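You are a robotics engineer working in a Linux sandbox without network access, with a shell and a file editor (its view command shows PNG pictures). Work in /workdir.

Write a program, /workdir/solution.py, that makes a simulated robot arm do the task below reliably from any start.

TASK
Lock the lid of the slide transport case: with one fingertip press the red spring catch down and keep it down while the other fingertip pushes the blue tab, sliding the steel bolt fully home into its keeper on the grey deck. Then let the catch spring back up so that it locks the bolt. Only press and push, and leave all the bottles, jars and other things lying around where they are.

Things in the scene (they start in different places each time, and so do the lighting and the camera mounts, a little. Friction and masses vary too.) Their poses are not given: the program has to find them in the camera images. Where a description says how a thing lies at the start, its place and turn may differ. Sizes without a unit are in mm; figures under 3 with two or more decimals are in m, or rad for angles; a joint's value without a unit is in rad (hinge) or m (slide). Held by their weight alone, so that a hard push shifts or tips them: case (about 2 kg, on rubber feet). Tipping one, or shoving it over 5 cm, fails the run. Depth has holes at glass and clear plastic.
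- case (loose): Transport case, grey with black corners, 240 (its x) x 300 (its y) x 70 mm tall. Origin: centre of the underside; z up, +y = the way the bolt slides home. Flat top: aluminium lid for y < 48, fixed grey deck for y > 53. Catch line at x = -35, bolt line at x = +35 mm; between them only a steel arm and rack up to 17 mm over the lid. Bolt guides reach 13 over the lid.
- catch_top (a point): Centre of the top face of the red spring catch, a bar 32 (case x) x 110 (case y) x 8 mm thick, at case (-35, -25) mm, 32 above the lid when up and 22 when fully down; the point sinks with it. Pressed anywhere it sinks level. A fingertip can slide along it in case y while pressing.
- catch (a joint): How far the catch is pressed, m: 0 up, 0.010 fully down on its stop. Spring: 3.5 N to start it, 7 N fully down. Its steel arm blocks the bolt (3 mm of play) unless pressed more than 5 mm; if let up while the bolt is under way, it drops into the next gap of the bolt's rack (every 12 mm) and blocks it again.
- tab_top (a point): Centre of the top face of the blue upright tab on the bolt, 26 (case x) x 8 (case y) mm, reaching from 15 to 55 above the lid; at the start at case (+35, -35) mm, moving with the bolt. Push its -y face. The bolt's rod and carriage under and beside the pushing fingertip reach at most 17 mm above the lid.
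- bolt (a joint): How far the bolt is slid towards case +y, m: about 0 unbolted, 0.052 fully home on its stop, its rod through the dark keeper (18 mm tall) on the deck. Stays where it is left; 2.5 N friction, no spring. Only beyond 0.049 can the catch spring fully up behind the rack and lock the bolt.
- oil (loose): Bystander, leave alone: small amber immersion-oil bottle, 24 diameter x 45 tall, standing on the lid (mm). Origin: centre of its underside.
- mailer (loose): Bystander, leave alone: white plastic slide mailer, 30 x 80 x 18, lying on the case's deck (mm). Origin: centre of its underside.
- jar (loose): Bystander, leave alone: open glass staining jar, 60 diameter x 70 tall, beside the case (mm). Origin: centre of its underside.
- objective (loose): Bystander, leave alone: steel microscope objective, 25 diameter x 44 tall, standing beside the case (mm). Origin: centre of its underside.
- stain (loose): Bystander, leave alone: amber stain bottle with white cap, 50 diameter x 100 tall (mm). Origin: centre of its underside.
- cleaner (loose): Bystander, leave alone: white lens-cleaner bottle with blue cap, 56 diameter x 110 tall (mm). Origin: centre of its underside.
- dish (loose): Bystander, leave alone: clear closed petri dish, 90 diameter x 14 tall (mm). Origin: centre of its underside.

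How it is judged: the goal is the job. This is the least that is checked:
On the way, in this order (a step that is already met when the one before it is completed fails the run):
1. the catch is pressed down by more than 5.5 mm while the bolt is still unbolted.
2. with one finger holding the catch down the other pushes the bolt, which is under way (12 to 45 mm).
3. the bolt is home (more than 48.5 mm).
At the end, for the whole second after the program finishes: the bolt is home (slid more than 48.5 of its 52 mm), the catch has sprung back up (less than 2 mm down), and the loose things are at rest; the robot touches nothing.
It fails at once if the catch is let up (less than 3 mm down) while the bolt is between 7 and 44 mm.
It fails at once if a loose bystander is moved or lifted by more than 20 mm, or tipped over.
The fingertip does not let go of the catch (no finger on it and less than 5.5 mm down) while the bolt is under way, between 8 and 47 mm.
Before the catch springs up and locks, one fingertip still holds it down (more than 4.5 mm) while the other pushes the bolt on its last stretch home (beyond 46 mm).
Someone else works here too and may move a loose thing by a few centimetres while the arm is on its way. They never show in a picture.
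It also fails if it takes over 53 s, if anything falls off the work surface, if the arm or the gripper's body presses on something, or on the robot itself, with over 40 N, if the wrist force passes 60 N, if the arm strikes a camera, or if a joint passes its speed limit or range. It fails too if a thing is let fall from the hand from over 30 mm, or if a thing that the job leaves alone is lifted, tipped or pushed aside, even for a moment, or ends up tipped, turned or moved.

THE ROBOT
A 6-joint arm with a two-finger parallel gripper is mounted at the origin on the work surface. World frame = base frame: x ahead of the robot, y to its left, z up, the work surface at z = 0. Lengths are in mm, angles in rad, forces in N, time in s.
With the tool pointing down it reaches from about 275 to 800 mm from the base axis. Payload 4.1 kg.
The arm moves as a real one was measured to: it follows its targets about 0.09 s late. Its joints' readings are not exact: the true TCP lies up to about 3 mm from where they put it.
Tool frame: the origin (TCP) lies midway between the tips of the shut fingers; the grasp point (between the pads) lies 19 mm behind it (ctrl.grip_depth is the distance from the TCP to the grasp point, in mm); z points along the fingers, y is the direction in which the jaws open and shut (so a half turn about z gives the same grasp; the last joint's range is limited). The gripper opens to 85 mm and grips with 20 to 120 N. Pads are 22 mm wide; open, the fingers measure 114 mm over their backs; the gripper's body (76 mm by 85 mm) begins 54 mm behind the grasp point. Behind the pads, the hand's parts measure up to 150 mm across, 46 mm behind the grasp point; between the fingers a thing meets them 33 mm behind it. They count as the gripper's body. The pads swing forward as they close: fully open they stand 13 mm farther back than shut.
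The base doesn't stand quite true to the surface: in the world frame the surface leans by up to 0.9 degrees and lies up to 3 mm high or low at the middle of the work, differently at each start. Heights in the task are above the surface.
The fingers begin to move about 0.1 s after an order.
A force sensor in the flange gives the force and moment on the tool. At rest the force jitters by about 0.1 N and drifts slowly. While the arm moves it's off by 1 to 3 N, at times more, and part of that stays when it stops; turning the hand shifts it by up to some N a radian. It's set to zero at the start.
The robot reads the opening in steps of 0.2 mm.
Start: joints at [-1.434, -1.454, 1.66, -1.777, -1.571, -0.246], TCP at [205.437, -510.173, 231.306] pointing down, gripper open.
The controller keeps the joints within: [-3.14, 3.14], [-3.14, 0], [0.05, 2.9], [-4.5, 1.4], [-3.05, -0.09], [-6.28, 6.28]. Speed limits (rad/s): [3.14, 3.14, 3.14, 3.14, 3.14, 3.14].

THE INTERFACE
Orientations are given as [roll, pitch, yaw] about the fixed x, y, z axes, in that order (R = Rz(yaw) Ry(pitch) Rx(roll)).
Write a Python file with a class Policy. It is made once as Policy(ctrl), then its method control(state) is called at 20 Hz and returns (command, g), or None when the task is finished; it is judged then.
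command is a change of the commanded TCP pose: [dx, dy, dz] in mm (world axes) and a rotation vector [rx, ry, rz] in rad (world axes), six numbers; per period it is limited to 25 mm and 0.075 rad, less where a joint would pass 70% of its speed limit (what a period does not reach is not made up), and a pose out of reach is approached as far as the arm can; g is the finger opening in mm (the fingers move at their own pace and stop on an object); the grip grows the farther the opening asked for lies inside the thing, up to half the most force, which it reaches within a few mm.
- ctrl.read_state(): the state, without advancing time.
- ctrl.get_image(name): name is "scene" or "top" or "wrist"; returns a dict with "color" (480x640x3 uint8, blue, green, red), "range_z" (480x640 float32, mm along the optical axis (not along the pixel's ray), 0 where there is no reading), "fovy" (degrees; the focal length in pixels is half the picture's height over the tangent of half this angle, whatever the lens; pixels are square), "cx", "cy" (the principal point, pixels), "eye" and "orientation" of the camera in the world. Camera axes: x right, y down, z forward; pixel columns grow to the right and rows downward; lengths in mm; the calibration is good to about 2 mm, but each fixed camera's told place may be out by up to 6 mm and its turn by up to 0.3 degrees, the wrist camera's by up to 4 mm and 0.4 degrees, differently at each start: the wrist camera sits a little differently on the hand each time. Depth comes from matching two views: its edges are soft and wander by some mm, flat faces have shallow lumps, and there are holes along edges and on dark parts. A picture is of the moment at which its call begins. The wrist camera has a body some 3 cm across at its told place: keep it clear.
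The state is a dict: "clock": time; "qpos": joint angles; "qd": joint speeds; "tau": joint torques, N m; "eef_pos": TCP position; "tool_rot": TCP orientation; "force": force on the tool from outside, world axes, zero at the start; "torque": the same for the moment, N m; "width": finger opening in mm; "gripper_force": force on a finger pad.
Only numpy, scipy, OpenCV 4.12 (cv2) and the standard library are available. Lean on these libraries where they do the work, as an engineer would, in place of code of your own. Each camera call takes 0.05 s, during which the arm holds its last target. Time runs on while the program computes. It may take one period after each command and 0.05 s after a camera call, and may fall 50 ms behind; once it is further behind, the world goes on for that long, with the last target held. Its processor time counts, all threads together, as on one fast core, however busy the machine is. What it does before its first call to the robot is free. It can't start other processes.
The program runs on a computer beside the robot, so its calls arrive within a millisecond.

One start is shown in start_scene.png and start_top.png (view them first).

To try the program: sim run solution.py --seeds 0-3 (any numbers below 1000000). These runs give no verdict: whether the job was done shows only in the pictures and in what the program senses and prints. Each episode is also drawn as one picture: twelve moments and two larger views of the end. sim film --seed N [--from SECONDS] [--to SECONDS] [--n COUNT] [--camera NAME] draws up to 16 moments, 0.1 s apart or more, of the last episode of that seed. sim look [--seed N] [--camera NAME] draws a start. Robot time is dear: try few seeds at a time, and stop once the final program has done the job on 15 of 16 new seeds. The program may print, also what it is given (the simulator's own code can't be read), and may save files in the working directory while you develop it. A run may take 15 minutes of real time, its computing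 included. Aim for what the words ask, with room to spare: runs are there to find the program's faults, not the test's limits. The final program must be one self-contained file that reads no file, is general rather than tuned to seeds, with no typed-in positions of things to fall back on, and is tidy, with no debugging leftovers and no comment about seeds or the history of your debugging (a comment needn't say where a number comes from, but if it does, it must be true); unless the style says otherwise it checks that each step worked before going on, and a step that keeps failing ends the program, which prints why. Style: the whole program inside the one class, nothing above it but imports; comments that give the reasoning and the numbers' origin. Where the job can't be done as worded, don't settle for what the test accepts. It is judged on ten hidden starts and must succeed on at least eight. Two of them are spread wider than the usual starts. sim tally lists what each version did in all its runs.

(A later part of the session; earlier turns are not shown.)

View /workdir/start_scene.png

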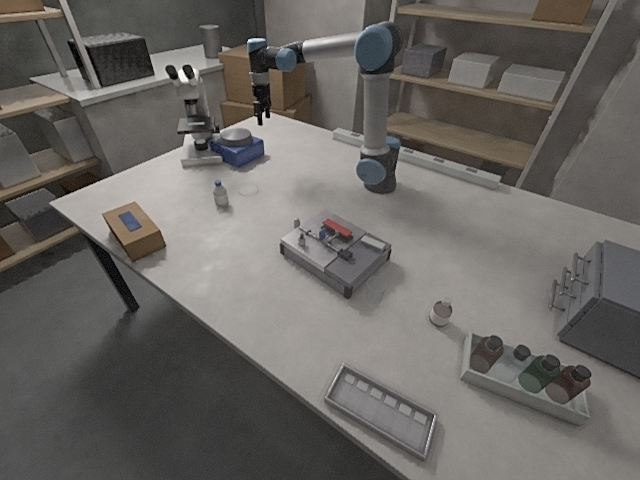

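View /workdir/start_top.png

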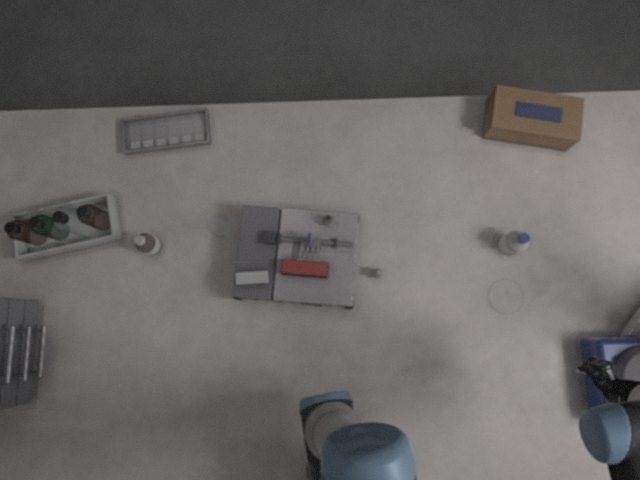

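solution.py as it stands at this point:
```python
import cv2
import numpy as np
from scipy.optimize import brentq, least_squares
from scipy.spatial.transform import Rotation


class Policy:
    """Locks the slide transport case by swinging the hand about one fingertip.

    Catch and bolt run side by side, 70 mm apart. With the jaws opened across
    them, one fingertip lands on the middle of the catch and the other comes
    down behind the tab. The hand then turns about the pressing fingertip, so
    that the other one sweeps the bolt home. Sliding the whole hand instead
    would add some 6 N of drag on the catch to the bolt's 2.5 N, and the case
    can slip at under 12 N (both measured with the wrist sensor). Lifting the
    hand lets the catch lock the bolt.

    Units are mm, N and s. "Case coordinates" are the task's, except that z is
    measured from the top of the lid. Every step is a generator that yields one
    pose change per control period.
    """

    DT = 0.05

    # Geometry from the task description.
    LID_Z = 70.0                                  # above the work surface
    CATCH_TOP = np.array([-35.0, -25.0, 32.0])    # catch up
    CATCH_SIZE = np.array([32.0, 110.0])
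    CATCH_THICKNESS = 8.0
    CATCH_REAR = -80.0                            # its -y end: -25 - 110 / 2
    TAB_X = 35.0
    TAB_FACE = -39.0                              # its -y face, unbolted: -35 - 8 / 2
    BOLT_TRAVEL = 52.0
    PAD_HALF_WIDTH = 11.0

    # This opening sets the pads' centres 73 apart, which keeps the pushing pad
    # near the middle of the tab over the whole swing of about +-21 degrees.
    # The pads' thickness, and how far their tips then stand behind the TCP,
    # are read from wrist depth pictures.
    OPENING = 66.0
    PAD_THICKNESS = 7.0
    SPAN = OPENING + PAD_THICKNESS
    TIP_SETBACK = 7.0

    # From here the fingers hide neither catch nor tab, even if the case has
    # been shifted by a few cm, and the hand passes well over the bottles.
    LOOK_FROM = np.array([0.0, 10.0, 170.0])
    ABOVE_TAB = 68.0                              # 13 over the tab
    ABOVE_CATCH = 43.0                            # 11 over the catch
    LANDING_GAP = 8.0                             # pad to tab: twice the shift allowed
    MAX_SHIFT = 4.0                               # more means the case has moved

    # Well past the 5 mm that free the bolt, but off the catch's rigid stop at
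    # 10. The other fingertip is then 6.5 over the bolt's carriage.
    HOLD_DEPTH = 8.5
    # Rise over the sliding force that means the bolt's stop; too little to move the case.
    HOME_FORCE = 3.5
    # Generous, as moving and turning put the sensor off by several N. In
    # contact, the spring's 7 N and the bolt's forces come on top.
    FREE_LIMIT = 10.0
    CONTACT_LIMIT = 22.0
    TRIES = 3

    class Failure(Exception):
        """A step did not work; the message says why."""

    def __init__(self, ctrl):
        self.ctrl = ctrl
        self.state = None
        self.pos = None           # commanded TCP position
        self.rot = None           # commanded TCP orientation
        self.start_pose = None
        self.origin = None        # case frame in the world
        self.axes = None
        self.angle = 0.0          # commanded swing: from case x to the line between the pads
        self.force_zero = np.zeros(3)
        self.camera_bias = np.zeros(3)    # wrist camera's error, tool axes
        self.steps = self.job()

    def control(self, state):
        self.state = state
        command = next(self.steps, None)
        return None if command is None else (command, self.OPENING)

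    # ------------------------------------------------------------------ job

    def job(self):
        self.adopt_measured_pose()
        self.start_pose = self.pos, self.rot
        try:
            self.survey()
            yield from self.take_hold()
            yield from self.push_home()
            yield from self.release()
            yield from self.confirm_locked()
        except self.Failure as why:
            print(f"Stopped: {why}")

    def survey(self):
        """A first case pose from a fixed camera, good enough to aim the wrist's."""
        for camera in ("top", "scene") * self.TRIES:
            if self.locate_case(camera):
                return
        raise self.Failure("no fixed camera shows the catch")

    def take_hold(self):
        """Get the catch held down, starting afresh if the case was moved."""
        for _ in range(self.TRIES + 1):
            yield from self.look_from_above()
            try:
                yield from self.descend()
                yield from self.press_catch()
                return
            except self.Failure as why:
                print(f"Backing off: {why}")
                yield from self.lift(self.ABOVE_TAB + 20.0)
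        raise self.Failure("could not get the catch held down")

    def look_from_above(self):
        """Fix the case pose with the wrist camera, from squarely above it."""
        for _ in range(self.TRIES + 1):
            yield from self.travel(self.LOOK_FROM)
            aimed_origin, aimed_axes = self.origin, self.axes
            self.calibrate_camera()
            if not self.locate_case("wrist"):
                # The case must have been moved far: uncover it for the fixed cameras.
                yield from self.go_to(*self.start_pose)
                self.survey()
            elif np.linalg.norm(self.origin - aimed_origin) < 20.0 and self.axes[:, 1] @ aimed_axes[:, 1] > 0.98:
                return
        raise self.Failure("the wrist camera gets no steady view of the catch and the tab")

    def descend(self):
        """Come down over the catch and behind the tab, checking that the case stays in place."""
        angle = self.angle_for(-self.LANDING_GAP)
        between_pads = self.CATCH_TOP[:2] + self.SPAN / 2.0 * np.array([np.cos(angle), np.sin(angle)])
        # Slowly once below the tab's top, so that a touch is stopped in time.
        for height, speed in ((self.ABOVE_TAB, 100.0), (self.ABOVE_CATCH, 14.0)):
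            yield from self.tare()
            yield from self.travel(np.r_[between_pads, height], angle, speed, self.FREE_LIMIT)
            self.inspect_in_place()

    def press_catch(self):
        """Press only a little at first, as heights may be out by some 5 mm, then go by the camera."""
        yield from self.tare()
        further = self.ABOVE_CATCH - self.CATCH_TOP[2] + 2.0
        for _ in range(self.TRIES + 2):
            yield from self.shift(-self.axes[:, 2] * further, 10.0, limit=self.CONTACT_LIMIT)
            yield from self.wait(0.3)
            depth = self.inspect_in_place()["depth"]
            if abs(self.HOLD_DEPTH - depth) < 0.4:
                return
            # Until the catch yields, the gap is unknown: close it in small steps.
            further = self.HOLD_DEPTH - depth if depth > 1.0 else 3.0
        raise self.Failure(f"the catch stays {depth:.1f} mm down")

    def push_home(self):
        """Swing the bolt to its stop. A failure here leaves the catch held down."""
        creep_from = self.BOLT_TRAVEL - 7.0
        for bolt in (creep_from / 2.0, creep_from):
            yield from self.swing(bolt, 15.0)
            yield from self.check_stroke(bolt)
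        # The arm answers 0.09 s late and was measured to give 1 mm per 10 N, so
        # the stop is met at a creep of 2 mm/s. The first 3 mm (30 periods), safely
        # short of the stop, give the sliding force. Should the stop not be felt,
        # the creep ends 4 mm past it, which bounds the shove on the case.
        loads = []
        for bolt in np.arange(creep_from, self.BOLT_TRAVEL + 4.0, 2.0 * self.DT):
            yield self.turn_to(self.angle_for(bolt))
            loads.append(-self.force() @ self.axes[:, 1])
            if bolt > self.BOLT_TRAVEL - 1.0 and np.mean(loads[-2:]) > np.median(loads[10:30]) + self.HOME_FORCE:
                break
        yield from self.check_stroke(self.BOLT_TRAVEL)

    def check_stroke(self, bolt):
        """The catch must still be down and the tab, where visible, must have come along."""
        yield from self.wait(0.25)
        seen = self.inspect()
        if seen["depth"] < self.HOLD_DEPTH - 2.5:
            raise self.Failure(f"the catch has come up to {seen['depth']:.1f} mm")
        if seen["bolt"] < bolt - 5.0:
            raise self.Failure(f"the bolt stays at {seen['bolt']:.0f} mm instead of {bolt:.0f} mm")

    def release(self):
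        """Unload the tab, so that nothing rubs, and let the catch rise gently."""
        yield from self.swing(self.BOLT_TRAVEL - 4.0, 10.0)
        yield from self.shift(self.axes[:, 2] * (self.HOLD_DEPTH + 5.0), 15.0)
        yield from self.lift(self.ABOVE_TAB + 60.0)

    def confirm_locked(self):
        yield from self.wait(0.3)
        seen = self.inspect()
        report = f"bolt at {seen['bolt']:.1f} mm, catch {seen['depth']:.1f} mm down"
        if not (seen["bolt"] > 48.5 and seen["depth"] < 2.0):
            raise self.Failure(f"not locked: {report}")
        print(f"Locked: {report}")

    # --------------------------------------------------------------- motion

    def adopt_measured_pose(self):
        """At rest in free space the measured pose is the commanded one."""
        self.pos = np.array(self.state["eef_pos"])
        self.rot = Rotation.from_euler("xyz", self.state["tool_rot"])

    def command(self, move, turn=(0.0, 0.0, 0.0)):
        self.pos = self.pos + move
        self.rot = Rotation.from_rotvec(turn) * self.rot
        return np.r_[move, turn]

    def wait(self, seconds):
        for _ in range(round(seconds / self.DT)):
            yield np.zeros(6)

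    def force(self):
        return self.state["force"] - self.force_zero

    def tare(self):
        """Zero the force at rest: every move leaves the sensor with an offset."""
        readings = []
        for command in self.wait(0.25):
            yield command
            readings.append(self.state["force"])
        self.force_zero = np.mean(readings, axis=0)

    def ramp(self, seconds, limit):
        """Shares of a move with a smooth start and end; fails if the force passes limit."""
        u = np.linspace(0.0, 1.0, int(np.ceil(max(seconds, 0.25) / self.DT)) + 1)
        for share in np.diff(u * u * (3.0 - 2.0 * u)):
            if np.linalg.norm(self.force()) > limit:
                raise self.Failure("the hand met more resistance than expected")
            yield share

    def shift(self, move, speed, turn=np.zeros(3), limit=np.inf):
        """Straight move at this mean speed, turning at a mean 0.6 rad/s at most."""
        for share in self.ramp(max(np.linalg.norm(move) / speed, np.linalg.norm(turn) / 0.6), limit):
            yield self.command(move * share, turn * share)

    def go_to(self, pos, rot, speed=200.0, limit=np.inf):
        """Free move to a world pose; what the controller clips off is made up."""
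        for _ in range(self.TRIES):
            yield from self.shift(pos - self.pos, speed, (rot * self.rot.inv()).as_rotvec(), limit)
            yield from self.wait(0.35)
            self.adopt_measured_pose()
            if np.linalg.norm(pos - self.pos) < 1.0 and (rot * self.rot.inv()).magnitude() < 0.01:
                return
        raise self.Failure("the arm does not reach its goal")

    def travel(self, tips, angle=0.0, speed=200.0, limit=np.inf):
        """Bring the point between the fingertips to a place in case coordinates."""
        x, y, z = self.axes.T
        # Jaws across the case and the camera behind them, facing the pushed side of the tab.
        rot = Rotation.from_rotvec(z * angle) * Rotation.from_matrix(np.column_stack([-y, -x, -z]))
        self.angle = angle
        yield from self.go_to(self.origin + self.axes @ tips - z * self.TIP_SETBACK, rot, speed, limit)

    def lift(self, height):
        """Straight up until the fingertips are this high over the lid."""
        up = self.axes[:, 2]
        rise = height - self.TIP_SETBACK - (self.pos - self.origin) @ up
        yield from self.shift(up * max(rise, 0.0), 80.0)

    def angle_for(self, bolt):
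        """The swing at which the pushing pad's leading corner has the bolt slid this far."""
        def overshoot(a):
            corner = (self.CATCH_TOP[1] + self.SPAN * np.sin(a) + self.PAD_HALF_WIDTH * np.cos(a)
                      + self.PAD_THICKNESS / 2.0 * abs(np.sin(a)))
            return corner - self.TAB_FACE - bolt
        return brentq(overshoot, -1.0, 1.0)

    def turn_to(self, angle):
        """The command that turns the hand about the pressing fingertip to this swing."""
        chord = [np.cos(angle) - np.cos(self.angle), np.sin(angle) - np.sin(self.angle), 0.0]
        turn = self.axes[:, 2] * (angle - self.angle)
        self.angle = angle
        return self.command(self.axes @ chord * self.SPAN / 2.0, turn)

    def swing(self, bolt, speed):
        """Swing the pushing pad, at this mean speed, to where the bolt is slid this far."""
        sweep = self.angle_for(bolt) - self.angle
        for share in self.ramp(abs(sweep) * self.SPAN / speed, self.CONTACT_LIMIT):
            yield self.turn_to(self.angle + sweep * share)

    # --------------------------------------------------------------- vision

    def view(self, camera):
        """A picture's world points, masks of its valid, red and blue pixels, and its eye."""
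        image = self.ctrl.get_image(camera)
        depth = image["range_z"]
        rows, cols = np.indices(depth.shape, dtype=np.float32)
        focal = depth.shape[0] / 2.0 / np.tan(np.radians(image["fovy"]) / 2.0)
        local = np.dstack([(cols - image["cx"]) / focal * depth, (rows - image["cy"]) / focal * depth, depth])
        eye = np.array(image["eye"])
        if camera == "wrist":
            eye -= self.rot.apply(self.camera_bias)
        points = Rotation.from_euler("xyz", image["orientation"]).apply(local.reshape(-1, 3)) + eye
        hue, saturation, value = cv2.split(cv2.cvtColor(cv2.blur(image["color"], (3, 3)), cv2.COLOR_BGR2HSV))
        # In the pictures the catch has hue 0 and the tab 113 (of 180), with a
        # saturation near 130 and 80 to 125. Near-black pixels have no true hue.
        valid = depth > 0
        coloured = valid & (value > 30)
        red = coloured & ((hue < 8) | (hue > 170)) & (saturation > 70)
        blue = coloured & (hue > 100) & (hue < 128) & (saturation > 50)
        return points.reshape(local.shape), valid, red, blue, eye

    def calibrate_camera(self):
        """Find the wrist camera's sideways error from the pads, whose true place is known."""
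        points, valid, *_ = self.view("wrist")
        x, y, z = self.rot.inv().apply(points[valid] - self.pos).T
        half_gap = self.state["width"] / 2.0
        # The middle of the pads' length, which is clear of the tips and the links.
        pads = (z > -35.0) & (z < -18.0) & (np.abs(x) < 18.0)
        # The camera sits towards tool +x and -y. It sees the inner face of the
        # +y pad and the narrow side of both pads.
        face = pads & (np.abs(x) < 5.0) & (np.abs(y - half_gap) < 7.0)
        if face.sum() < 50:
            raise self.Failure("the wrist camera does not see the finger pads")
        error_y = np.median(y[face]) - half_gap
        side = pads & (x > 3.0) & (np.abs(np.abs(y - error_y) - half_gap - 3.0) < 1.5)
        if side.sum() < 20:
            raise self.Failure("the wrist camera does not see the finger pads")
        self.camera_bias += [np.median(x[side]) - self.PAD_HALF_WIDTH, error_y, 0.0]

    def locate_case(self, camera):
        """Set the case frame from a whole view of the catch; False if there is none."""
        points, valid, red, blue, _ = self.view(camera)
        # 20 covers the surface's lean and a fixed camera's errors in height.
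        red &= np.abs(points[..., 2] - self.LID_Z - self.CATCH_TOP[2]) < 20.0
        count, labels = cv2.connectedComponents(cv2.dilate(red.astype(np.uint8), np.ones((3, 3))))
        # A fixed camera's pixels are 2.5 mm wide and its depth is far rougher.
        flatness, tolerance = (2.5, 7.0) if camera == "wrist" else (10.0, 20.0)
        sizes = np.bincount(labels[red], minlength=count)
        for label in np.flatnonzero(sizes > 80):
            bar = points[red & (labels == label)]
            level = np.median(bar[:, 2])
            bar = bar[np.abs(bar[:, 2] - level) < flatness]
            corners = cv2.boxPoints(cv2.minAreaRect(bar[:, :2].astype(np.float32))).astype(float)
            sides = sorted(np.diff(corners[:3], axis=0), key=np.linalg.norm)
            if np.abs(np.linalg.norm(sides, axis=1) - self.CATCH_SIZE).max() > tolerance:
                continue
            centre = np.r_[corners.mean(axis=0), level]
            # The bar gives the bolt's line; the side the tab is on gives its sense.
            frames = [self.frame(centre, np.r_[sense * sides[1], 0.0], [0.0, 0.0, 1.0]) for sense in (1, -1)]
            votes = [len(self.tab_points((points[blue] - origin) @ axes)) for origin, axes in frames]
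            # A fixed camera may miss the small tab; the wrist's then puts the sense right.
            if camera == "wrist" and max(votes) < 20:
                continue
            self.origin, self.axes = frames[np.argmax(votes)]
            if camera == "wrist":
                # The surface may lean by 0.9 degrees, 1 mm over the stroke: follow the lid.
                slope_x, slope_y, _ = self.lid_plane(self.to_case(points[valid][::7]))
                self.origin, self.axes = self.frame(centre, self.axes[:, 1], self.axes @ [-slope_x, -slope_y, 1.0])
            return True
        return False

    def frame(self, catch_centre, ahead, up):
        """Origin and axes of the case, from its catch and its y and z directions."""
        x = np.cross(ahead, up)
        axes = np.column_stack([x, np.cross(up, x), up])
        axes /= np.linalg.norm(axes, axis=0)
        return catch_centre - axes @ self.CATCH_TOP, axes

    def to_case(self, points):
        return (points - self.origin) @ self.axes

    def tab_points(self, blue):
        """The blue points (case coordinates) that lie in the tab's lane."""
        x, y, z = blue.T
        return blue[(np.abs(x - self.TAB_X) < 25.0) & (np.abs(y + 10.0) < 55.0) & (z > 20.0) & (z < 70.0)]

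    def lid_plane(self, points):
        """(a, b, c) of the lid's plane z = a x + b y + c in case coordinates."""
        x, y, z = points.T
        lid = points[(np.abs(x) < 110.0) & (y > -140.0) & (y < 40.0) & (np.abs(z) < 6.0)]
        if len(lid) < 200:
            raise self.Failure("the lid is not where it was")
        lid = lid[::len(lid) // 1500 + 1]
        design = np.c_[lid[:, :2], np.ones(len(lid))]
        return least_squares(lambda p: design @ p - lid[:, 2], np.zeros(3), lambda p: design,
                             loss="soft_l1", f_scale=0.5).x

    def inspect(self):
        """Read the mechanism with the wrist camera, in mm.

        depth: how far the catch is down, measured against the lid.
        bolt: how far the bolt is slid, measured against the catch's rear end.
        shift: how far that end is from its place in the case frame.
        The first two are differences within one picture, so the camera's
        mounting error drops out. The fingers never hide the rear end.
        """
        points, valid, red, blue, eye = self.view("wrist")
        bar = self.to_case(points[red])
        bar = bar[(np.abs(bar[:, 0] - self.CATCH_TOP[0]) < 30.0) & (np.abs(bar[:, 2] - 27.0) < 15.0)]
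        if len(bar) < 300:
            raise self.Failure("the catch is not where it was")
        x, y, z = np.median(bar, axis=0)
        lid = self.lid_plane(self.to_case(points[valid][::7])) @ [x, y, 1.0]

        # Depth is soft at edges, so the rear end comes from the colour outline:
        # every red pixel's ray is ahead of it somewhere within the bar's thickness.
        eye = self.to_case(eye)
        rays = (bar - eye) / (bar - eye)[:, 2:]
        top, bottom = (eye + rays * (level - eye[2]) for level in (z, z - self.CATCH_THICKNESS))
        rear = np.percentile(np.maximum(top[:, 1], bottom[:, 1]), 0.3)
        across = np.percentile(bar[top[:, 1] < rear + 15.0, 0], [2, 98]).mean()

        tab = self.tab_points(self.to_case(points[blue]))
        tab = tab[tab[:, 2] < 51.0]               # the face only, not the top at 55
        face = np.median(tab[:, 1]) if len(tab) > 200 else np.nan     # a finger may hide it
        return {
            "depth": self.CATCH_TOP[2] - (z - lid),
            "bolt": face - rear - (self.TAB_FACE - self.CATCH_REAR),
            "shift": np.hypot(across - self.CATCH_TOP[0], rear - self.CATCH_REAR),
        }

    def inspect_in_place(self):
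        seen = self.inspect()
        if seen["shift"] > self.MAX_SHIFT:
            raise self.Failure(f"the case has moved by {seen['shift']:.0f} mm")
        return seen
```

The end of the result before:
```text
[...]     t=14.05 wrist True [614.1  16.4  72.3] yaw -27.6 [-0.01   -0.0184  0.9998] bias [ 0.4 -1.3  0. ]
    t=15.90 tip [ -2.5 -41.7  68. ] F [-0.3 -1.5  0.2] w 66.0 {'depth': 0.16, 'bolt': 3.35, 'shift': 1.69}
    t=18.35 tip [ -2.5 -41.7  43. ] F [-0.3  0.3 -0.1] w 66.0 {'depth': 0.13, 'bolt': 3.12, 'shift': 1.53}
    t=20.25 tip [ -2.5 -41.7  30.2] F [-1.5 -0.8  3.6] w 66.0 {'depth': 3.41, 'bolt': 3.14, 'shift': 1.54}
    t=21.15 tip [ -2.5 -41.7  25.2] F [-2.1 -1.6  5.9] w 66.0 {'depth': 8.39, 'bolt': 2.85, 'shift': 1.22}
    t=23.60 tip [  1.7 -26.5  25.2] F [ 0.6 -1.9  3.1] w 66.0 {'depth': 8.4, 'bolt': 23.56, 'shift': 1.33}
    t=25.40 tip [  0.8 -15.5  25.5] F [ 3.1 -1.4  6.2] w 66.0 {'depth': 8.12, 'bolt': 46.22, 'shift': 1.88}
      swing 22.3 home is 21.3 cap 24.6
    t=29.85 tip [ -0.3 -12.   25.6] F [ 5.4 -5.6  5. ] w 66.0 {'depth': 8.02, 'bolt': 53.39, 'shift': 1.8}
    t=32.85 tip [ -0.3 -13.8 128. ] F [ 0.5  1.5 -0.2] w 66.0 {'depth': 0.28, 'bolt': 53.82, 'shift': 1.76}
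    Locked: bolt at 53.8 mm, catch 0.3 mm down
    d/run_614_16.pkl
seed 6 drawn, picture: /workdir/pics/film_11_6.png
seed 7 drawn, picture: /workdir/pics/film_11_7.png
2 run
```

```bash
cd /workdir; python3 - <<'E'
s=open('solution.py').read()
def rep(a,b):
    global s
    assert s.count(a)==1,a; s=s.replace(a,b)
rep("# The surface may lean by 0.9 degrees, 1 mm over the stroke: follow the lid.","# The surface may lean by 0.9 degrees, 1 mm across the jaws: stand square to the lid.")
rep('''report = f"bolt at {seen['bolt']:.1f} mm, catch {seen['depth']:.1f} mm down"''','''report = "bolt at {bolt:.1f} mm, catch {depth:.1f} mm down, case {shift:.1f} mm off".format(**seen)''')
rep('''    def confirm_locked(self):
''','''    def confirm_locked(self):
        """With the hand clear, the camera must show the bolt home and the catch up."""
''')
rep("# Rise over the sliding force that means the bolt's stop; too little to move the case.","# Rise over the sliding force that means the bolt's stop; well short of what slides the case.")
open('solution.py','w').write(s)
E
cat solution.py; sim run solution.py --seeds 100-103
```

```text
import cv2
import numpy as np
from scipy.optimize import brentq, least_squares
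from scipy.spatial.transform import Rotation


class Policy:
    """Locks the slide transport case by swinging the hand about one fingertip.

    Catch and bolt run side by side, 70 mm apart. With the jaws opened across
    them, one fingertip lands on the middle of the catch and the other comes
    down behind the tab. The hand then turns about the pressing fingertip, so
    that the other one sweeps the bolt home. Sliding the whole hand instead
    would add some 6 N of drag on the catch to the bolt's 2.5 N, and the case
    can slip at under 12 N (both measured with the wrist sensor). Lifting the
    hand lets the catch lock the bolt.

    Units are mm, N and s. "Case coordinates" are the task's, except that z is
    measured from the top of the lid. Every step is a generator that yields one
    pose change per control period.
    """

    DT = 0.05

    # Geometry from the task description.
    LID_Z = 70.0                                  # above the work surface
    CATCH_TOP = np.array([-35.0, -25.0, 32.0])    # catch up
    CATCH_SIZE = np.array([32.0, 110.0])
    CATCH_THICKNESS = 8.0
    CATCH_REAR = -80.0                            # its -y end: -25 - 110 / 2
    TAB_X = 35.0
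    TAB_FACE = -39.0                              # its -y face, unbolted: -35 - 8 / 2
    BOLT_TRAVEL = 52.0
    PAD_HALF_WIDTH = 11.0

    # This opening sets the pads' centres 73 apart, which keeps the pushing pad
    # near the middle of the tab over the whole swing of about +-21 degrees.
    # The pads' thickness, and how far their tips then stand behind the TCP,
    # are read from wrist depth pictures.
    OPENING = 66.0
    PAD_THICKNESS = 7.0
    SPAN = OPENING + PAD_THICKNESS
    TIP_SETBACK = 7.0

    # From here the fingers hide neither catch nor tab, even if the case has
    # been shifted by a few cm, and the hand passes well over the bottles.
    LOOK_FROM = np.array([0.0, 10.0, 170.0])
    ABOVE_TAB = 68.0                              # 13 over the tab
    ABOVE_CATCH = 43.0                            # 11 over the catch
    LANDING_GAP = 8.0                             # pad to tab: twice the shift allowed
    MAX_SHIFT = 4.0                               # more means the case has moved

    # Well past the 5 mm that free the bolt, but off the catch's rigid stop at
    # 10. The other fingertip is then 6.5 over the bolt's carriage.
    HOLD_DEPTH = 8.5
    # Rise over the sliding force that means the bolt's stop; well short of what slides the case.
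    HOME_FORCE = 3.5
    # Generous, as moving and turning put the sensor off by several N. In
    # contact, the spring's 7 N and the bolt's forces come on top.
    FREE_LIMIT = 10.0
    CONTACT_LIMIT = 22.0
    TRIES = 3

    class Failure(Exception):
        """A step did not work; the message says why."""

    def __init__(self, ctrl):
        self.ctrl = ctrl
        self.state = None
        self.pos = None           # commanded TCP position
        self.rot = None           # commanded TCP orientation
        self.start_pose = None
        self.origin = None        # case frame in the world
        self.axes = None
        self.angle = 0.0          # commanded swing: from case x to the line between the pads
        self.force_zero = np.zeros(3)
        self.camera_bias = np.zeros(3)    # wrist camera's error, tool axes
        self.steps = self.job()

    def control(self, state):
        self.state = state
        command = next(self.steps, None)
        return None if command is None else (command, self.OPENING)

    # ------------------------------------------------------------------ job

    def job(self):
        self.adopt_measured_pose()
        self.start_pose = self.pos, self.rot
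        try:
            self.survey()
            yield from self.take_hold()
            yield from self.push_home()
            yield from self.release()
            yield from self.confirm_locked()
        except self.Failure as why:
            print(f"Stopped: {why}")

    def survey(self):
        """A first case pose from a fixed camera, good enough to aim the wrist's."""
        for camera in ("top", "scene") * self.TRIES:
            if self.locate_case(camera):
                return
        raise self.Failure("no fixed camera shows the catch")

    def take_hold(self):
        """Get the catch held down, starting afresh if the case was moved."""
        for _ in range(self.TRIES + 1):
            yield from self.look_from_above()
            try:
                yield from self.descend()
                yield from self.press_catch()
                return
            except self.Failure as why:
                print(f"Backing off: {why}")
                yield from self.lift(self.ABOVE_TAB + 20.0)
        raise self.Failure("could not get the catch held down")

    def look_from_above(self):
        """Fix the case pose with the wrist camera, from squarely above it."""
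        for _ in range(self.TRIES + 1):
            yield from self.travel(self.LOOK_FROM)
            aimed_origin, aimed_axes = self.origin, self.axes
            self.calibrate_camera()
            if not self.locate_case("wrist"):
                # The case must have been moved far: uncover it for the fixed cameras.
                yield from self.go_to(*self.start_pose)
                self.survey()
            elif np.linalg.norm(self.origin - aimed_origin) < 20.0 and self.axes[:, 1] @ aimed_axes[:, 1] > 0.98:
                return
        raise self.Failure("the wrist camera gets no steady view of the catch and the tab")

    def descend(self):
        """Come down over the catch and behind the tab, checking that the case stays in place."""
        angle = self.angle_for(-self.LANDING_GAP)
        between_pads = self.CATCH_TOP[:2] + self.SPAN / 2.0 * np.array([np.cos(angle), np.sin(angle)])
        # Slowly once below the tab's top, so that a touch is stopped in time.
        for height, speed in ((self.ABOVE_TAB, 100.0), (self.ABOVE_CATCH, 14.0)):
            yield from self.tare()
            yield from self.travel(np.r_[between_pads, height], angle, speed, self.FREE_LIMIT)
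            self.inspect_in_place()

    def press_catch(self):
        """Press only a little at first, as heights may be out by some 5 mm, then go by the camera."""
        yield from self.tare()
        further = self.ABOVE_CATCH - self.CATCH_TOP[2] + 2.0
        for _ in range(self.TRIES + 2):
            yield from self.shift(-self.axes[:, 2] * further, 10.0, limit=self.CONTACT_LIMIT)
            yield from self.wait(0.3)
            depth = self.inspect_in_place()["depth"]
            if abs(self.HOLD_DEPTH - depth) < 0.4:
                return
            # Until the catch yields, the gap is unknown: close it in small steps.
            further = self.HOLD_DEPTH - depth if depth > 1.0 else 3.0
        raise self.Failure(f"the catch stays {depth:.1f} mm down")

    def push_home(self):
        """Swing the bolt to its stop. A failure here leaves the catch held down."""
        creep_from = self.BOLT_TRAVEL - 7.0
        for bolt in (creep_from / 2.0, creep_from):
            yield from self.swing(bolt, 15.0)
            yield from self.check_stroke(bolt)
        # The arm answers 0.09 s late and was measured to give 1 mm per 10 N, so
        # the stop is met at a creep of 2 mm/s. The first 3 mm (30 periods), safely
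        # short of the stop, give the sliding force. Should the stop not be felt,
        # the creep ends 4 mm past it, which bounds the shove on the case.
        loads = []
        for bolt in np.arange(creep_from, self.BOLT_TRAVEL + 4.0, 2.0 * self.DT):
            yield self.turn_to(self.angle_for(bolt))
            loads.append(-self.force() @ self.axes[:, 1])
            if bolt > self.BOLT_TRAVEL - 1.0 and np.mean(loads[-2:]) > np.median(loads[10:30]) + self.HOME_FORCE:
                break
        yield from self.check_stroke(self.BOLT_TRAVEL)

    def check_stroke(self, bolt):
        """The catch must still be down and the tab, where visible, must have come along."""
        yield from self.wait(0.25)
        seen = self.inspect()
        if seen["depth"] < self.HOLD_DEPTH - 2.5:
            raise self.Failure(f"the catch has come up to {seen['depth']:.1f} mm")
        if seen["bolt"] < bolt - 5.0:
            raise self.Failure(f"the bolt stays at {seen['bolt']:.0f} mm instead of {bolt:.0f} mm")

    def release(self):
        """Unload the tab, so that nothing rubs, and let the catch rise gently."""
        yield from self.swing(self.BOLT_TRAVEL - 4.0, 10.0)
        yield from self.shift(self.axes[:, 2] * (self.HOLD_DEPTH + 5.0), 15.0)
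        yield from self.lift(self.ABOVE_TAB + 60.0)

    def confirm_locked(self):
        """With the hand clear, the camera must show the bolt home and the catch up."""
        yield from self.wait(0.3)
        seen = self.inspect()
        report = "bolt at {bolt:.1f} mm, catch {depth:.1f} mm down, case {shift:.1f} mm off".format(**seen)
        if not (seen["bolt"] > 48.5 and seen["depth"] < 2.0):
            raise self.Failure(f"not locked: {report}")
        print(f"Locked: {report}")

    # --------------------------------------------------------------- motion

    def adopt_measured_pose(self):
        """At rest in free space the measured pose is the commanded one."""
        self.pos = np.array(self.state["eef_pos"])
        self.rot = Rotation.from_euler("xyz", self.state["tool_rot"])

    def command(self, move, turn=(0.0, 0.0, 0.0)):
        self.pos = self.pos + move
        self.rot = Rotation.from_rotvec(turn) * self.rot
        return np.r_[move, turn]

    def wait(self, seconds):
        for _ in range(round(seconds / self.DT)):
            yield np.zeros(6)

    def force(self):
        return self.state["force"] - self.force_zero

    def tare(self):
        """Zero the force at rest: every move leaves the sensor with an offset."""
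        readings = []
        for command in self.wait(0.25):
            yield command
            readings.append(self.state["force"])
        self.force_zero = np.mean(readings, axis=0)

    def ramp(self, seconds, limit):
        """Shares of a move with a smooth start and end; fails if the force passes limit."""
        u = np.linspace(0.0, 1.0, int(np.ceil(max(seconds, 0.25) / self.DT)) + 1)
        for share in np.diff(u * u * (3.0 - 2.0 * u)):
            if np.linalg.norm(self.force()) > limit:
                raise self.Failure("the hand met more resistance than expected")
            yield share

    def shift(self, move, speed, turn=np.zeros(3), limit=np.inf):
        """Straight move at this mean speed, turning at a mean 0.6 rad/s at most."""
        for share in self.ramp(max(np.linalg.norm(move) / speed, np.linalg.norm(turn) / 0.6), limit):
            yield self.command(move * share, turn * share)

    def go_to(self, pos, rot, speed=200.0, limit=np.inf):
        """Free move to a world pose; what the controller clips off is made up."""
        for _ in range(self.TRIES):
            yield from self.shift(pos - self.pos, speed, (rot * self.rot.inv()).as_rotvec(), limit)
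            yield from self.wait(0.35)
            self.adopt_measured_pose()
            if np.linalg.norm(pos - self.pos) < 1.0 and (rot * self.rot.inv()).magnitude() < 0.01:
                return
        raise self.Failure("the arm does not reach its goal")

    def travel(self, tips, angle=0.0, speed=200.0, limit=np.inf):
        """Bring the point between the fingertips to a place in case coordinates."""
        x, y, z = self.axes.T
        # Jaws across the case and the camera behind them, facing the pushed side of the tab.
        rot = Rotation.from_rotvec(z * angle) * Rotation.from_matrix(np.column_stack([-y, -x, -z]))
        self.angle = angle
        yield from self.go_to(self.origin + self.axes @ tips - z * self.TIP_SETBACK, rot, speed, limit)

    def lift(self, height):
        """Straight up until the fingertips are this high over the lid."""
        up = self.axes[:, 2]
        rise = height - self.TIP_SETBACK - (self.pos - self.origin) @ up
        yield from self.shift(up * max(rise, 0.0), 80.0)

    def angle_for(self, bolt):
        """The swing at which the pushing pad's leading corner has the bolt slid this far."""
        def overshoot(a):
            corner = (self.CATCH_TOP[1] + self.SPAN * np.sin(a) + self.PAD_HALF_WIDTH * np.cos(a)
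                      + self.PAD_THICKNESS / 2.0 * abs(np.sin(a)))
            return corner - self.TAB_FACE - bolt
        return brentq(overshoot, -1.0, 1.0)

    def turn_to(self, angle):
        """The command that turns the hand about the pressing fingertip to this swing."""
        chord = [np.cos(angle) - np.cos(self.angle), np.sin(angle) - np.sin(self.angle), 0.0]
        turn = self.axes[:, 2] * (angle - self.angle)
        self.angle = angle
        return self.command(self.axes @ chord * self.SPAN / 2.0, turn)

    def swing(self, bolt, speed):
        """Swing the pushing pad, at this mean speed, to where the bolt is slid this far."""
        sweep = self.angle_for(bolt) - self.angle
        for share in self.ramp(abs(sweep) * self.SPAN / speed, self.CONTACT_LIMIT):
            yield self.turn_to(self.angle + sweep * share)

    # --------------------------------------------------------------- vision

    def view(self, camera):
        """A picture's world points, masks of its valid, red and blue pixels, and its eye."""
        image = self.ctrl.get_image(camera)
        depth = image["range_z"]
        rows, cols = np.indices(depth.shape, dtype=np.float32)
        focal = depth.shape[0] / 2.0 / np.tan(np.radians(image["fovy"]) / 2.0)
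        local = np.dstack([(cols - image["cx"]) / focal * depth, (rows - image["cy"]) / focal * depth, depth])
        eye = np.array(image["eye"])
        if camera == "wrist":
            eye -= self.rot.apply(self.camera_bias)
        points = Rotation.from_euler("xyz", image["orientation"]).apply(local.reshape(-1, 3)) + eye
        hue, saturation, value = cv2.split(cv2.cvtColor(cv2.blur(image["color"], (3, 3)), cv2.COLOR_BGR2HSV))
        # In the pictures the catch has hue 0 and the tab 113 (of 180), with a
        # saturation near 130 and 80 to 125. Near-black pixels have no true hue.
        valid = depth > 0
        coloured = valid & (value > 30)
        red = coloured & ((hue < 8) | (hue > 170)) & (saturation > 70)
        blue = coloured & (hue > 100) & (hue < 128) & (saturation > 50)
        return points.reshape(local.shape), valid, red, blue, eye

    def calibrate_camera(self):
        """Find the wrist camera's sideways error from the pads, whose true place is known."""
        points, valid, *_ = self.view("wrist")
        x, y, z = self.rot.inv().apply(points[valid] - self.pos).T
        half_gap = self.state["width"] / 2.0
        # The middle of the pads' length, which is clear of the tips and the links.
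        pads = (z > -35.0) & (z < -18.0) & (np.abs(x) < 18.0)
        # The camera sits towards tool +x and -y. It sees the inner face of the
        # +y pad and the narrow side of both pads.
        face = pads & (np.abs(x) < 5.0) & (np.abs(y - half_gap) < 7.0)
        if face.sum() < 50:
            raise self.Failure("the wrist camera does not see the finger pads")
        error_y = np.median(y[face]) - half_gap
        side = pads & (x > 3.0) & (np.abs(np.abs(y - error_y) - half_gap - 3.0) < 1.5)
        if side.sum() < 20:
            raise self.Failure("the wrist camera does not see the finger pads")
        self.camera_bias += [np.median(x[side]) - self.PAD_HALF_WIDTH, error_y, 0.0]

    def locate_case(self, camera):
        """Set the case frame from a whole view of the catch; False if there is none."""
        points, valid, red, blue, _ = self.view(camera)
        # 20 covers the surface's lean and a fixed camera's errors in height.
        red &= np.abs(points[..., 2] - self.LID_Z - self.CATCH_TOP[2]) < 20.0
        count, labels = cv2.connectedComponents(cv2.dilate(red.astype(np.uint8), np.ones((3, 3))))
        # A fixed camera's pixels are 2.5 mm wide and its depth is far rougher.
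        flatness, tolerance = (2.5, 7.0) if camera == "wrist" else (10.0, 20.0)
        sizes = np.bincount(labels[red], minlength=count)
        for label in np.flatnonzero(sizes > 80):
            bar = points[red & (labels == label)]
            level = np.median(bar[:, 2])
            bar = bar[np.abs(bar[:, 2] - level) < flatness]
            corners = cv2.boxPoints(cv2.minAreaRect(bar[:, :2].astype(np.float32))).astype(float)
            sides = sorted(np.diff(corners[:3], axis=0), key=np.linalg.norm)
            if np.abs(np.linalg.norm(sides, axis=1) - self.CATCH_SIZE).max() > tolerance:
                continue
            centre = np.r_[corners.mean(axis=0), level]
            # The bar gives the bolt's line; the side the tab is on gives its sense.
            frames = [self.frame(centre, np.r_[sense * sides[1], 0.0], [0.0, 0.0, 1.0]) for sense in (1, -1)]
            votes = [len(self.tab_points((points[blue] - origin) @ axes)) for origin, axes in frames]
            # A fixed camera may miss the small tab; the wrist's then puts the sense right.
            if camera == "wrist" and max(votes) < 20:
                continue
            self.origin, self.axes = frames[np.argmax(votes)]
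            if camera == "wrist":
                # The surface may lean by 0.9 degrees, 1 mm across the jaws: stand square to the lid.
                slope_x, slope_y, _ = self.lid_plane(self.to_case(points[valid][::7]))
                self.origin, self.axes = self.frame(centre, self.axes[:, 1], self.axes @ [-slope_x, -slope_y, 1.0])
            return True
        return False

    def frame(self, catch_centre, ahead, up):
        """Origin and axes of the case, from its catch and its y and z directions."""
        x = np.cross(ahead, up)
        axes = np.column_stack([x, np.cross(up, x), up])
        axes /= np.linalg.norm(axes, axis=0)
        return catch_centre - axes @ self.CATCH_TOP, axes

    def to_case(self, points):
        return (points - self.origin) @ self.axes

    def tab_points(self, blue):
        """The blue points (case coordinates) that lie in the tab's lane."""
        x, y, z = blue.T
        return blue[(np.abs(x - self.TAB_X) < 25.0) & (np.abs(y + 10.0) < 55.0) & (z > 20.0) & (z < 70.0)]

    def lid_plane(self, points):
        """(a, b, c) of the lid's plane z = a x + b y + c in case coordinates."""
        x, y, z = points.T
        lid = points[(np.abs(x) < 110.0) & (y > -140.0) & (y < 40.0) & (np.abs(z) < 6.0)]
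        if len(lid) < 200:
            raise self.Failure("the lid is not where it was")
        lid = lid[::len(lid) // 1500 + 1]
        design = np.c_[lid[:, :2], np.ones(len(lid))]
        return least_squares(lambda p: design @ p - lid[:, 2], np.zeros(3), lambda p: design,
                             loss="soft_l1", f_scale=0.5).x

    def inspect(self):
        """Read the mechanism with the wrist camera, in mm.

        depth: how far the catch is down, measured against the lid.
        bolt: how far the bolt is slid, measured against the catch's rear end.
        shift: how far that end is from its place in the case frame.
        The first two are differences within one picture, so the camera's
        mounting error drops out. The fingers never hide the rear end.
        """
        points, valid, red, blue, eye = self.view("wrist")
        bar = self.to_case(points[red])
        bar = bar[(np.abs(bar[:, 0] - self.CATCH_TOP[0]) < 30.0) & (np.abs(bar[:, 2] - 27.0) < 15.0)]
        if len(bar) < 300:
            raise self.Failure("the catch is not where it was")
        x, y, z = np.median(bar, axis=0)
        lid = self.lid_plane(self.to_case(points[valid][::7])) @ [x, y, 1.0]

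        # Depth is soft at edges, so the rear end comes from the colour outline:
        # every red pixel's ray is ahead of it somewhere within the bar's thickness.
        eye = self.to_case(eye)
        rays = (bar - eye) / (bar - eye)[:, 2:]
        top, bottom = (eye + rays * (level - eye[2]) for level in (z, z - self.CATCH_THICKNESS))
        rear = np.percentile(np.maximum(top[:, 1], bottom[:, 1]), 0.3)
        across = np.percentile(bar[top[:, 1] < rear + 15.0, 0], [2, 98]).mean()

        tab = self.tab_points(self.to_case(points[blue]))
        tab = tab[tab[:, 2] < 51.0]               # the face only, not the top at 55
        face = np.median(tab[:, 1]) if len(tab) > 200 else np.nan     # a finger may hide it
        return {
            "depth": self.CATCH_TOP[2] - (z - lid),
            "bolt": face - rear - (self.TAB_FACE - self.CATCH_REAR),
            "shift": np.hypot(across - self.CATCH_TOP[0], rear - self.CATCH_REAR),
        }

    def inspect_in_place(self):
        seen = self.inspect()
        if seen["shift"] > self.MAX_SHIFT:
            raise self.Failure(f"the case has moved by {seen['shift']:.0f} mm")
        return seen
seed 100: ran (24.65 s)
  peaks (forces smoothed over 0.04 s; joint_speed as a share of its limit): {'wrist_N': 10.45, 'joint_speed': 0.31}
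  printed:
    Locked: bolt at 53.3 mm, catch 0.4 mm down, case 0.6 mm off
seed 101: ran (23.5 s)
  peaks (forces smoothed over 0.04 s; joint_speed as a share of its limit): {'wrist_N': 8.95, 'joint_speed': 0.25}
  printed:
    Locked: bolt at 52.6 mm, catch 0.3 mm down, case 2.0 mm off
seed 102: ran (23.4 s)
  peaks (forces smoothed over 0.04 s; joint_speed as a share of its limit): {'wrist_N': 10.91, 'joint_speed': 0.33}
  printed:
    Locked: bolt at 53.9 mm, catch 0.2 mm down, case 1.4 mm off
seed 103: ran (24.35 s)
  peaks (forces smoothed over 0.04 s; joint_speed as a share of its limit): {'wrist_N': 9.97, 'joint_speed': 0.27}
  printed:
    Locked: bolt at 53.3 mm, catch 0.2 mm down, case 1.9 mm off
seed 100 drawn, picture: /workdir/pics/film_15_100.png
seed 101 drawn, picture: /workdir/pics/film_15_101.png
seed 102 drawn, picture: /workdir/pics/film_15_102.png
seed 103 drawn, picture: /workdir/pics/film_15_103.png
4 run
```

View /workdir/pics/film_15_102.png

```bash
cd /workdir; sim run solution.py --seeds 104-109
```

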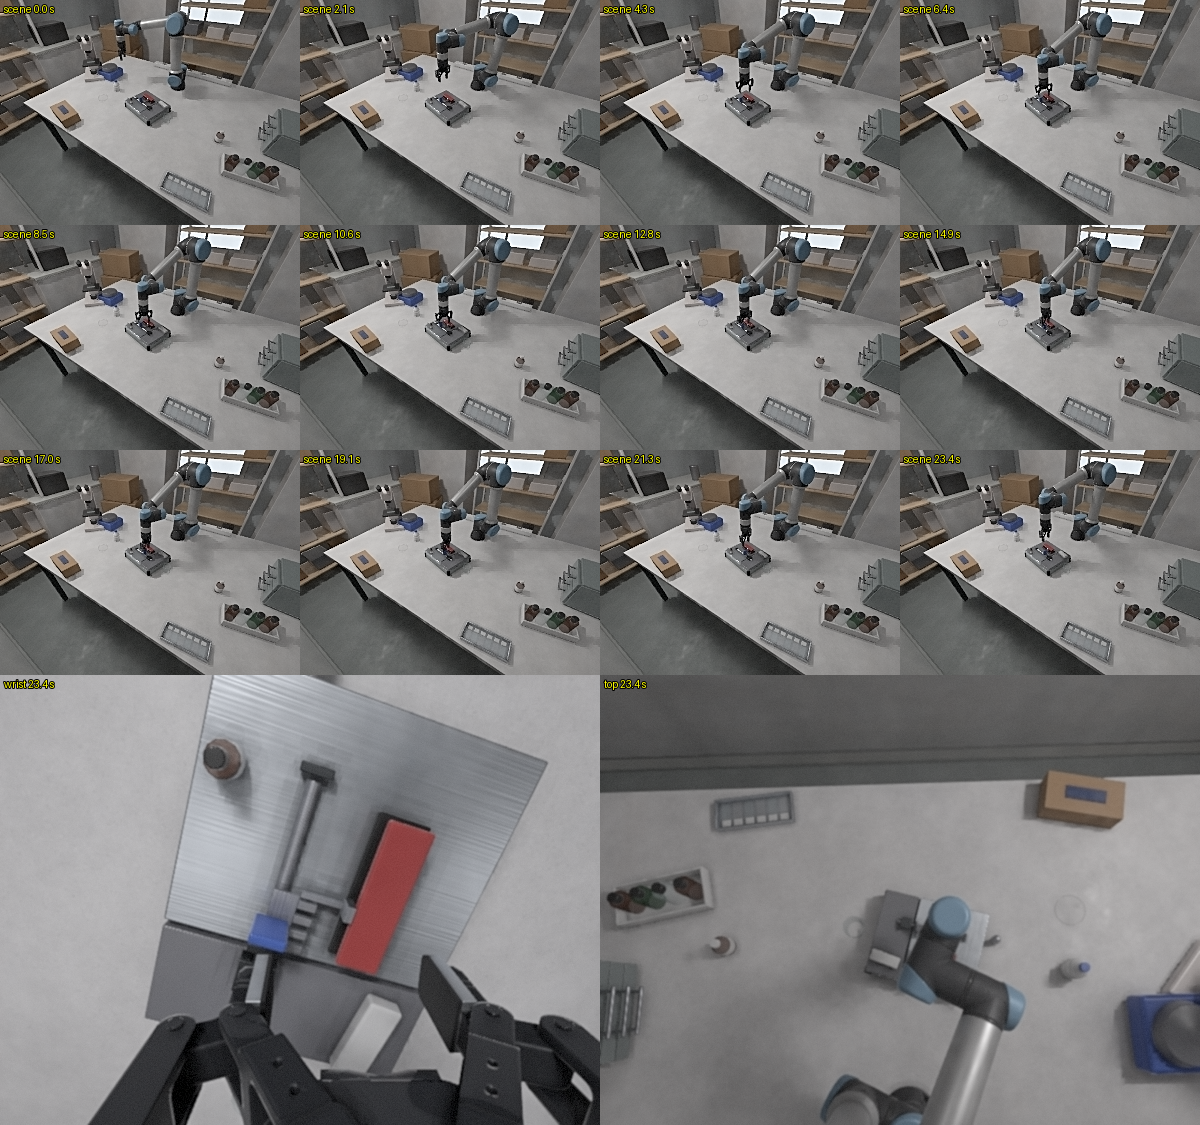

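```text
seed 104: ran (24.25 s)
  peaks (forces smoothed over 0.04 s; joint_speed as a share of its limit): {'wrist_N': 10.62, 'joint_speed': 0.3}
  printed:
    Locked: bolt at 52.2 mm, catch 0.3 mm down, case 1.0 mm off
seed 105: ran (25.25 s)
  peaks (forces smoothed over 0.04 s; joint_speed as a share of its limit): {'wrist_N': 10.4, 'joint_speed': 0.25}
  printed:
    Locked: bolt at 52.9 mm, catch 0.3 mm down, case 2.0 mm off
seed 106: ran (24.25 s)
  peaks (forces smoothed over 0.04 s; joint_speed as a share of its limit): {'wrist_N': 9.28, 'joint_speed': 0.21}
  printed:
    Locked: bolt at 51.4 mm, catch 0.3 mm down, case 1.2 mm off
seed 107: ran (23.7 s)
  peaks (forces smoothed over 0.04 s; joint_speed as a share of its limit): {'wrist_N': 9.3, 'joint_speed': 0.25}
  printed:
    Locked: bolt at 53.7 mm, catch 0.3 mm down, case 1.0 mm off
seed 108: ran (23.95 s)
  peaks (forces smoothed over 0.04 s; joint_speed as a share of its limit): {'wrist_N': 10.89, 'joint_speed': 0.34}
  printed:
    Locked: bolt at 54.0 mm, catch 0.2 mm down, case 1.1 mm off
seed 109: ran (25.1 s)
  peaks (forces smoothed over 0.04 s; joint_speed as a share of its limit): {'wrist_N': 9.38, 'joint_speed': 0.31}
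  printed:
    Locked: bolt at 52.9 mm, catch 0.3 mm down, case 1.3 mm off
seed 104 drawn, picture: /workdir/pics/film_21_104.png
seed 105 drawn, picture: /workdir/pics/film_21_105.png
seed 106 drawn, picture: /workdir/pics/film_21_106.png
seed 107 drawn, picture: /workdir/pics/film_21_107.png
seed 108 drawn, picture: /workdir/pics/film_21_108.png
seed 109 drawn, picture: /workdir/pics/film_21_109.png
6 run
```

```bash
cd /workdir; sim run solution.py --seeds 110-115; sim tally; python3 -c "
import cv2,numpy as np,glob
im=[cv2.resize(cv2.imread(glob.glob(f'pics/film_*_{s}.png')[0])[675:,:600],(480,360)) for s in range(100,116)]
cv2.imwrite('m.png',np.vstack([np.hstack(im[i:i+4]) for i in range(0,16,4)]))"
```

View /workdir/m.png

```text
seed 110: ran (24.05 s)
  peaks (forces smoothed over 0.04 s; joint_speed as a share of its limit): {'wrist_N': 9.31, 'joint_speed': 0.26}
  printed:
    Locked: bolt at 52.6 mm, catch 0.4 mm down, case 2.1 mm off
seed 111: ran (22.95 s)
  peaks (forces smoothed over 0.04 s; joint_speed as a share of its limit): {'wrist_N': 10.54, 'joint_speed': 0.34}
  printed:
    Locked: bolt at 52.6 mm, catch 0.2 mm down, case 1.0 mm off
seed 112: ran (25.25 s)
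  peaks (forces smoothed over 0.04 s; joint_speed as a share of its limit): {'wrist_N': 10.21, 'joint_speed': 0.28}
  printed:
    Locked: bolt at 53.5 mm, catch 0.3 mm down, case 1.2 mm off
seed 113: ran (23.6 s)
  peaks (forces smoothed over 0.04 s; joint_speed as a share of its limit): {'wrist_N': 10.04, 'joint_speed': 0.2}
  printed:
    Locked: bolt at 53.0 mm, catch 0.3 mm down, case 1.3 mm off
seed 114: ran (23.25 s)
  peaks (forces smoothed over 0.04 s; joint_speed as a share of its limit): {'wrist_N': 10.71, 'joint_speed': 0.27}
  printed:
    Locked: bolt at 52.2 mm, catch 0.2 mm down, case 0.9 mm off
seed 115: ran (24.55 s)
  peaks (forces smoothed over 0.04 s; joint_speed as a share of its limit): {'wrist_N': 9.32, 'joint_speed': 0.27}
  printed:
    Locked: bolt at 53.2 mm, catch 0.3 mm down, case 0.7 mm off
seed 110 drawn, picture: /workdir/pics/film_27_110.png
seed 111 drawn, picture: /workdir/pics/film_27_111.png
seed 112 drawn, picture: /workdir/pics/film_27_112.png
seed 113 drawn, picture: /workdir/pics/film_27_113.png
seed 114 drawn, picture: /workdir/pics/film_27_114.png
seed 115 drawn, picture: /workdir/pics/film_27_115.png
6 run
version 1, probe.py: 2 runs, on seeds 0-1; peak wrist force 1 N, highest fall 0 mm, largest shift of a thing to be left alone 0 mm
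version 2, dev.py: 1 runs, on seeds 0; peak wrist force 14 N, highest fall 0 mm, largest shift of a thing to be left alone 10 mm
version 3, dev.py: 2 runs, on seeds 0-1; peak wrist force 11 N, highest fall 0 mm, largest shift of a thing to be left alone 1 mm
version 4, dev.py: 4 runs, on seeds 2-5; peak wrist force 11 N, highest fall 0 mm, largest shift of a thing to be left alone 2 mm
version 5, fault.py: 2 runs, on seeds 6-7; peak wrist force 11 N, highest fall 0 mm, largest shift of a thing to be left alone 1 mm
version 6, solution.py as it stands: 16 runs, on seeds 100-115; peak wrist force 11 N, highest fall 0 mm, largest shift of a thing to be left alone 2 mm
```

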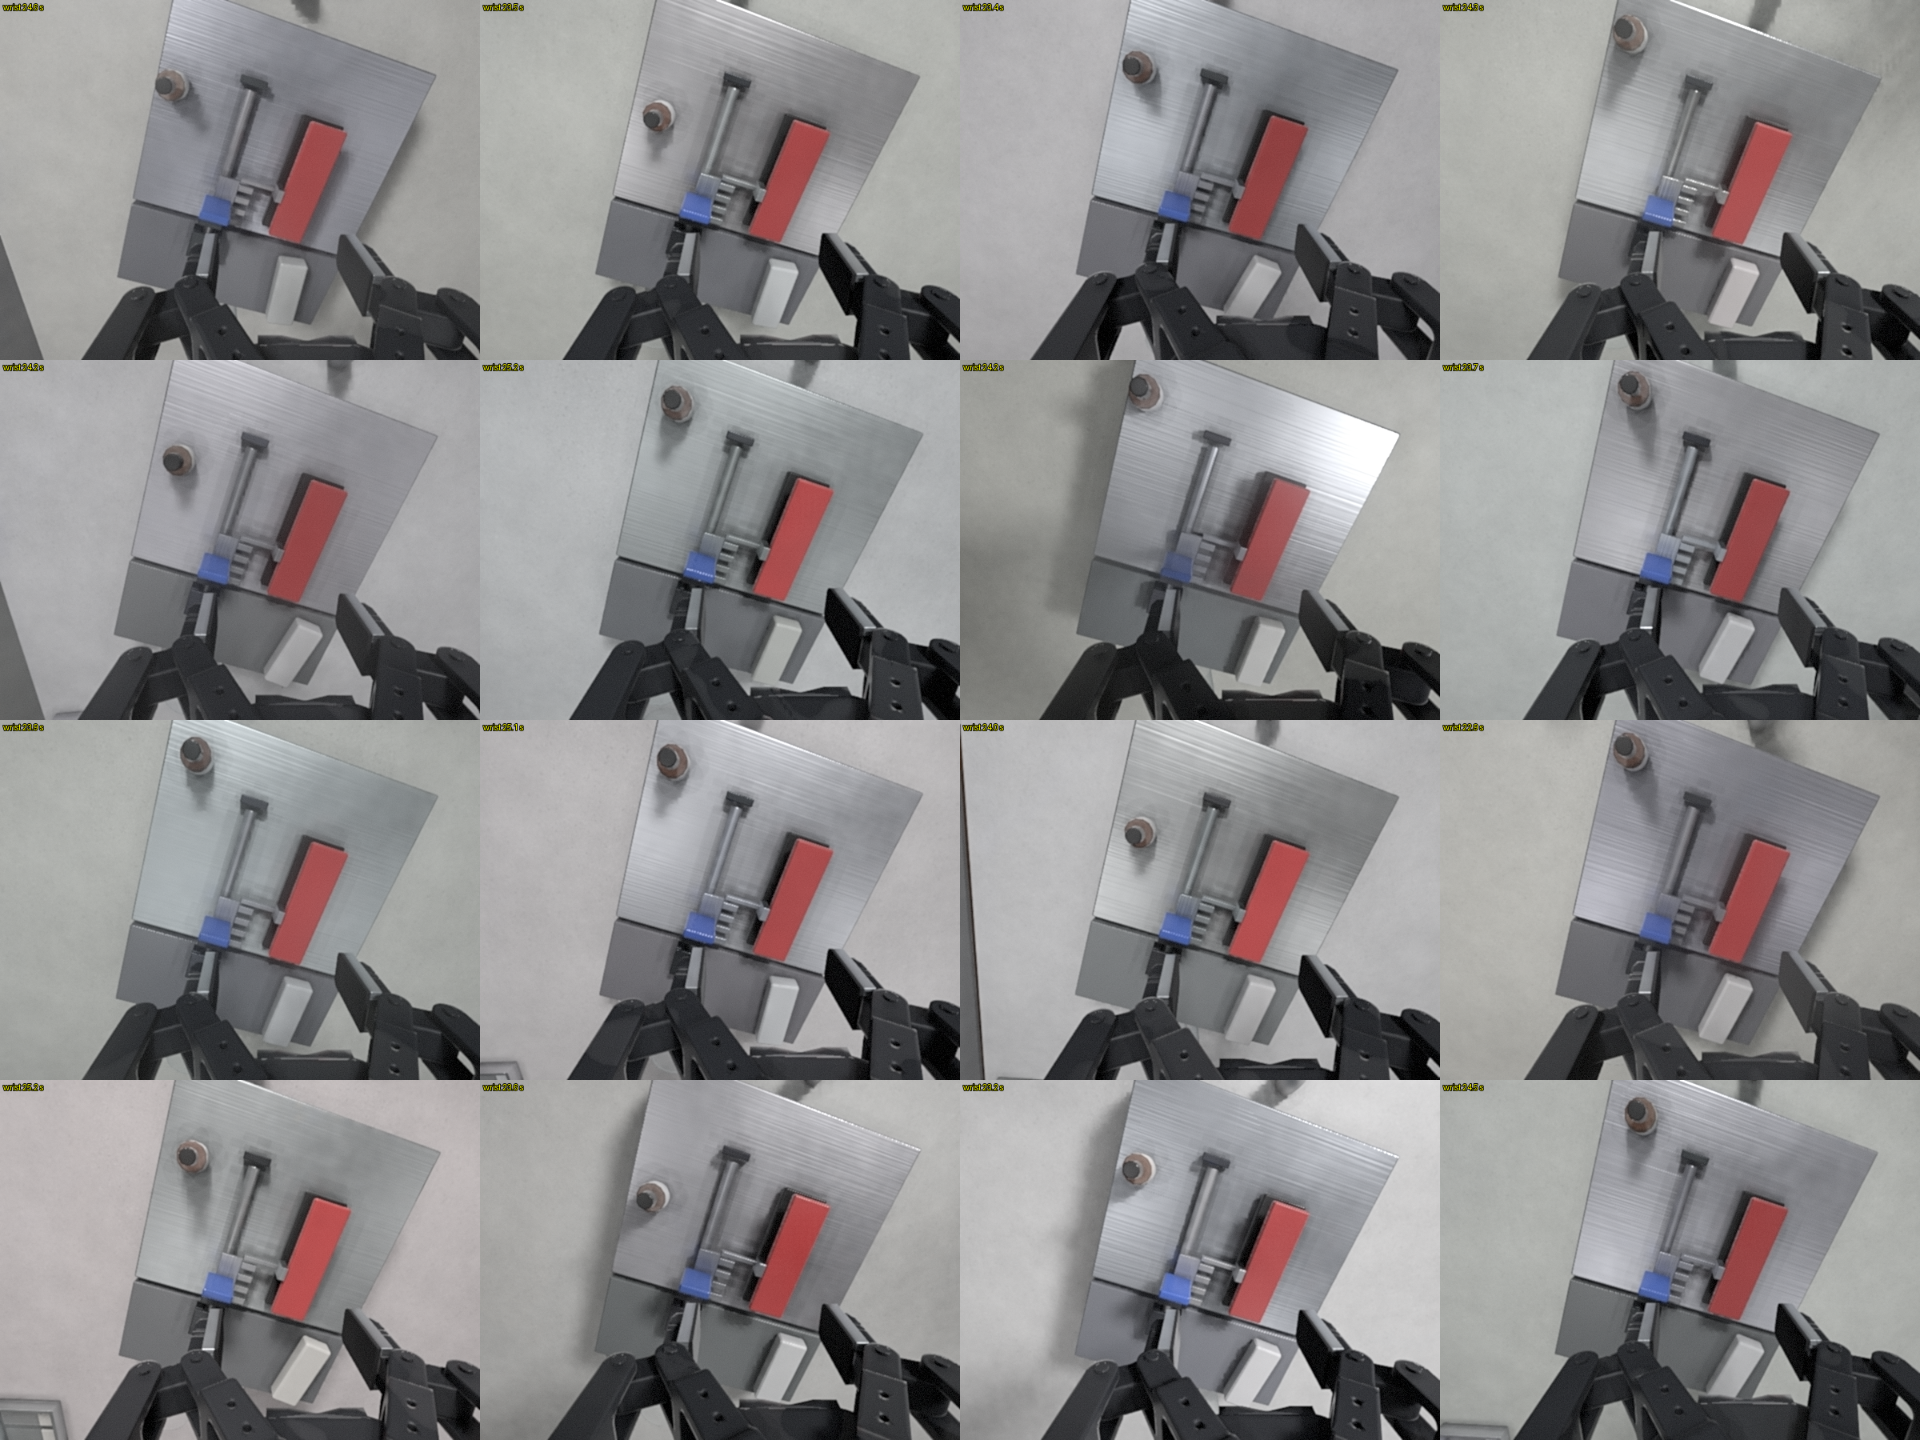

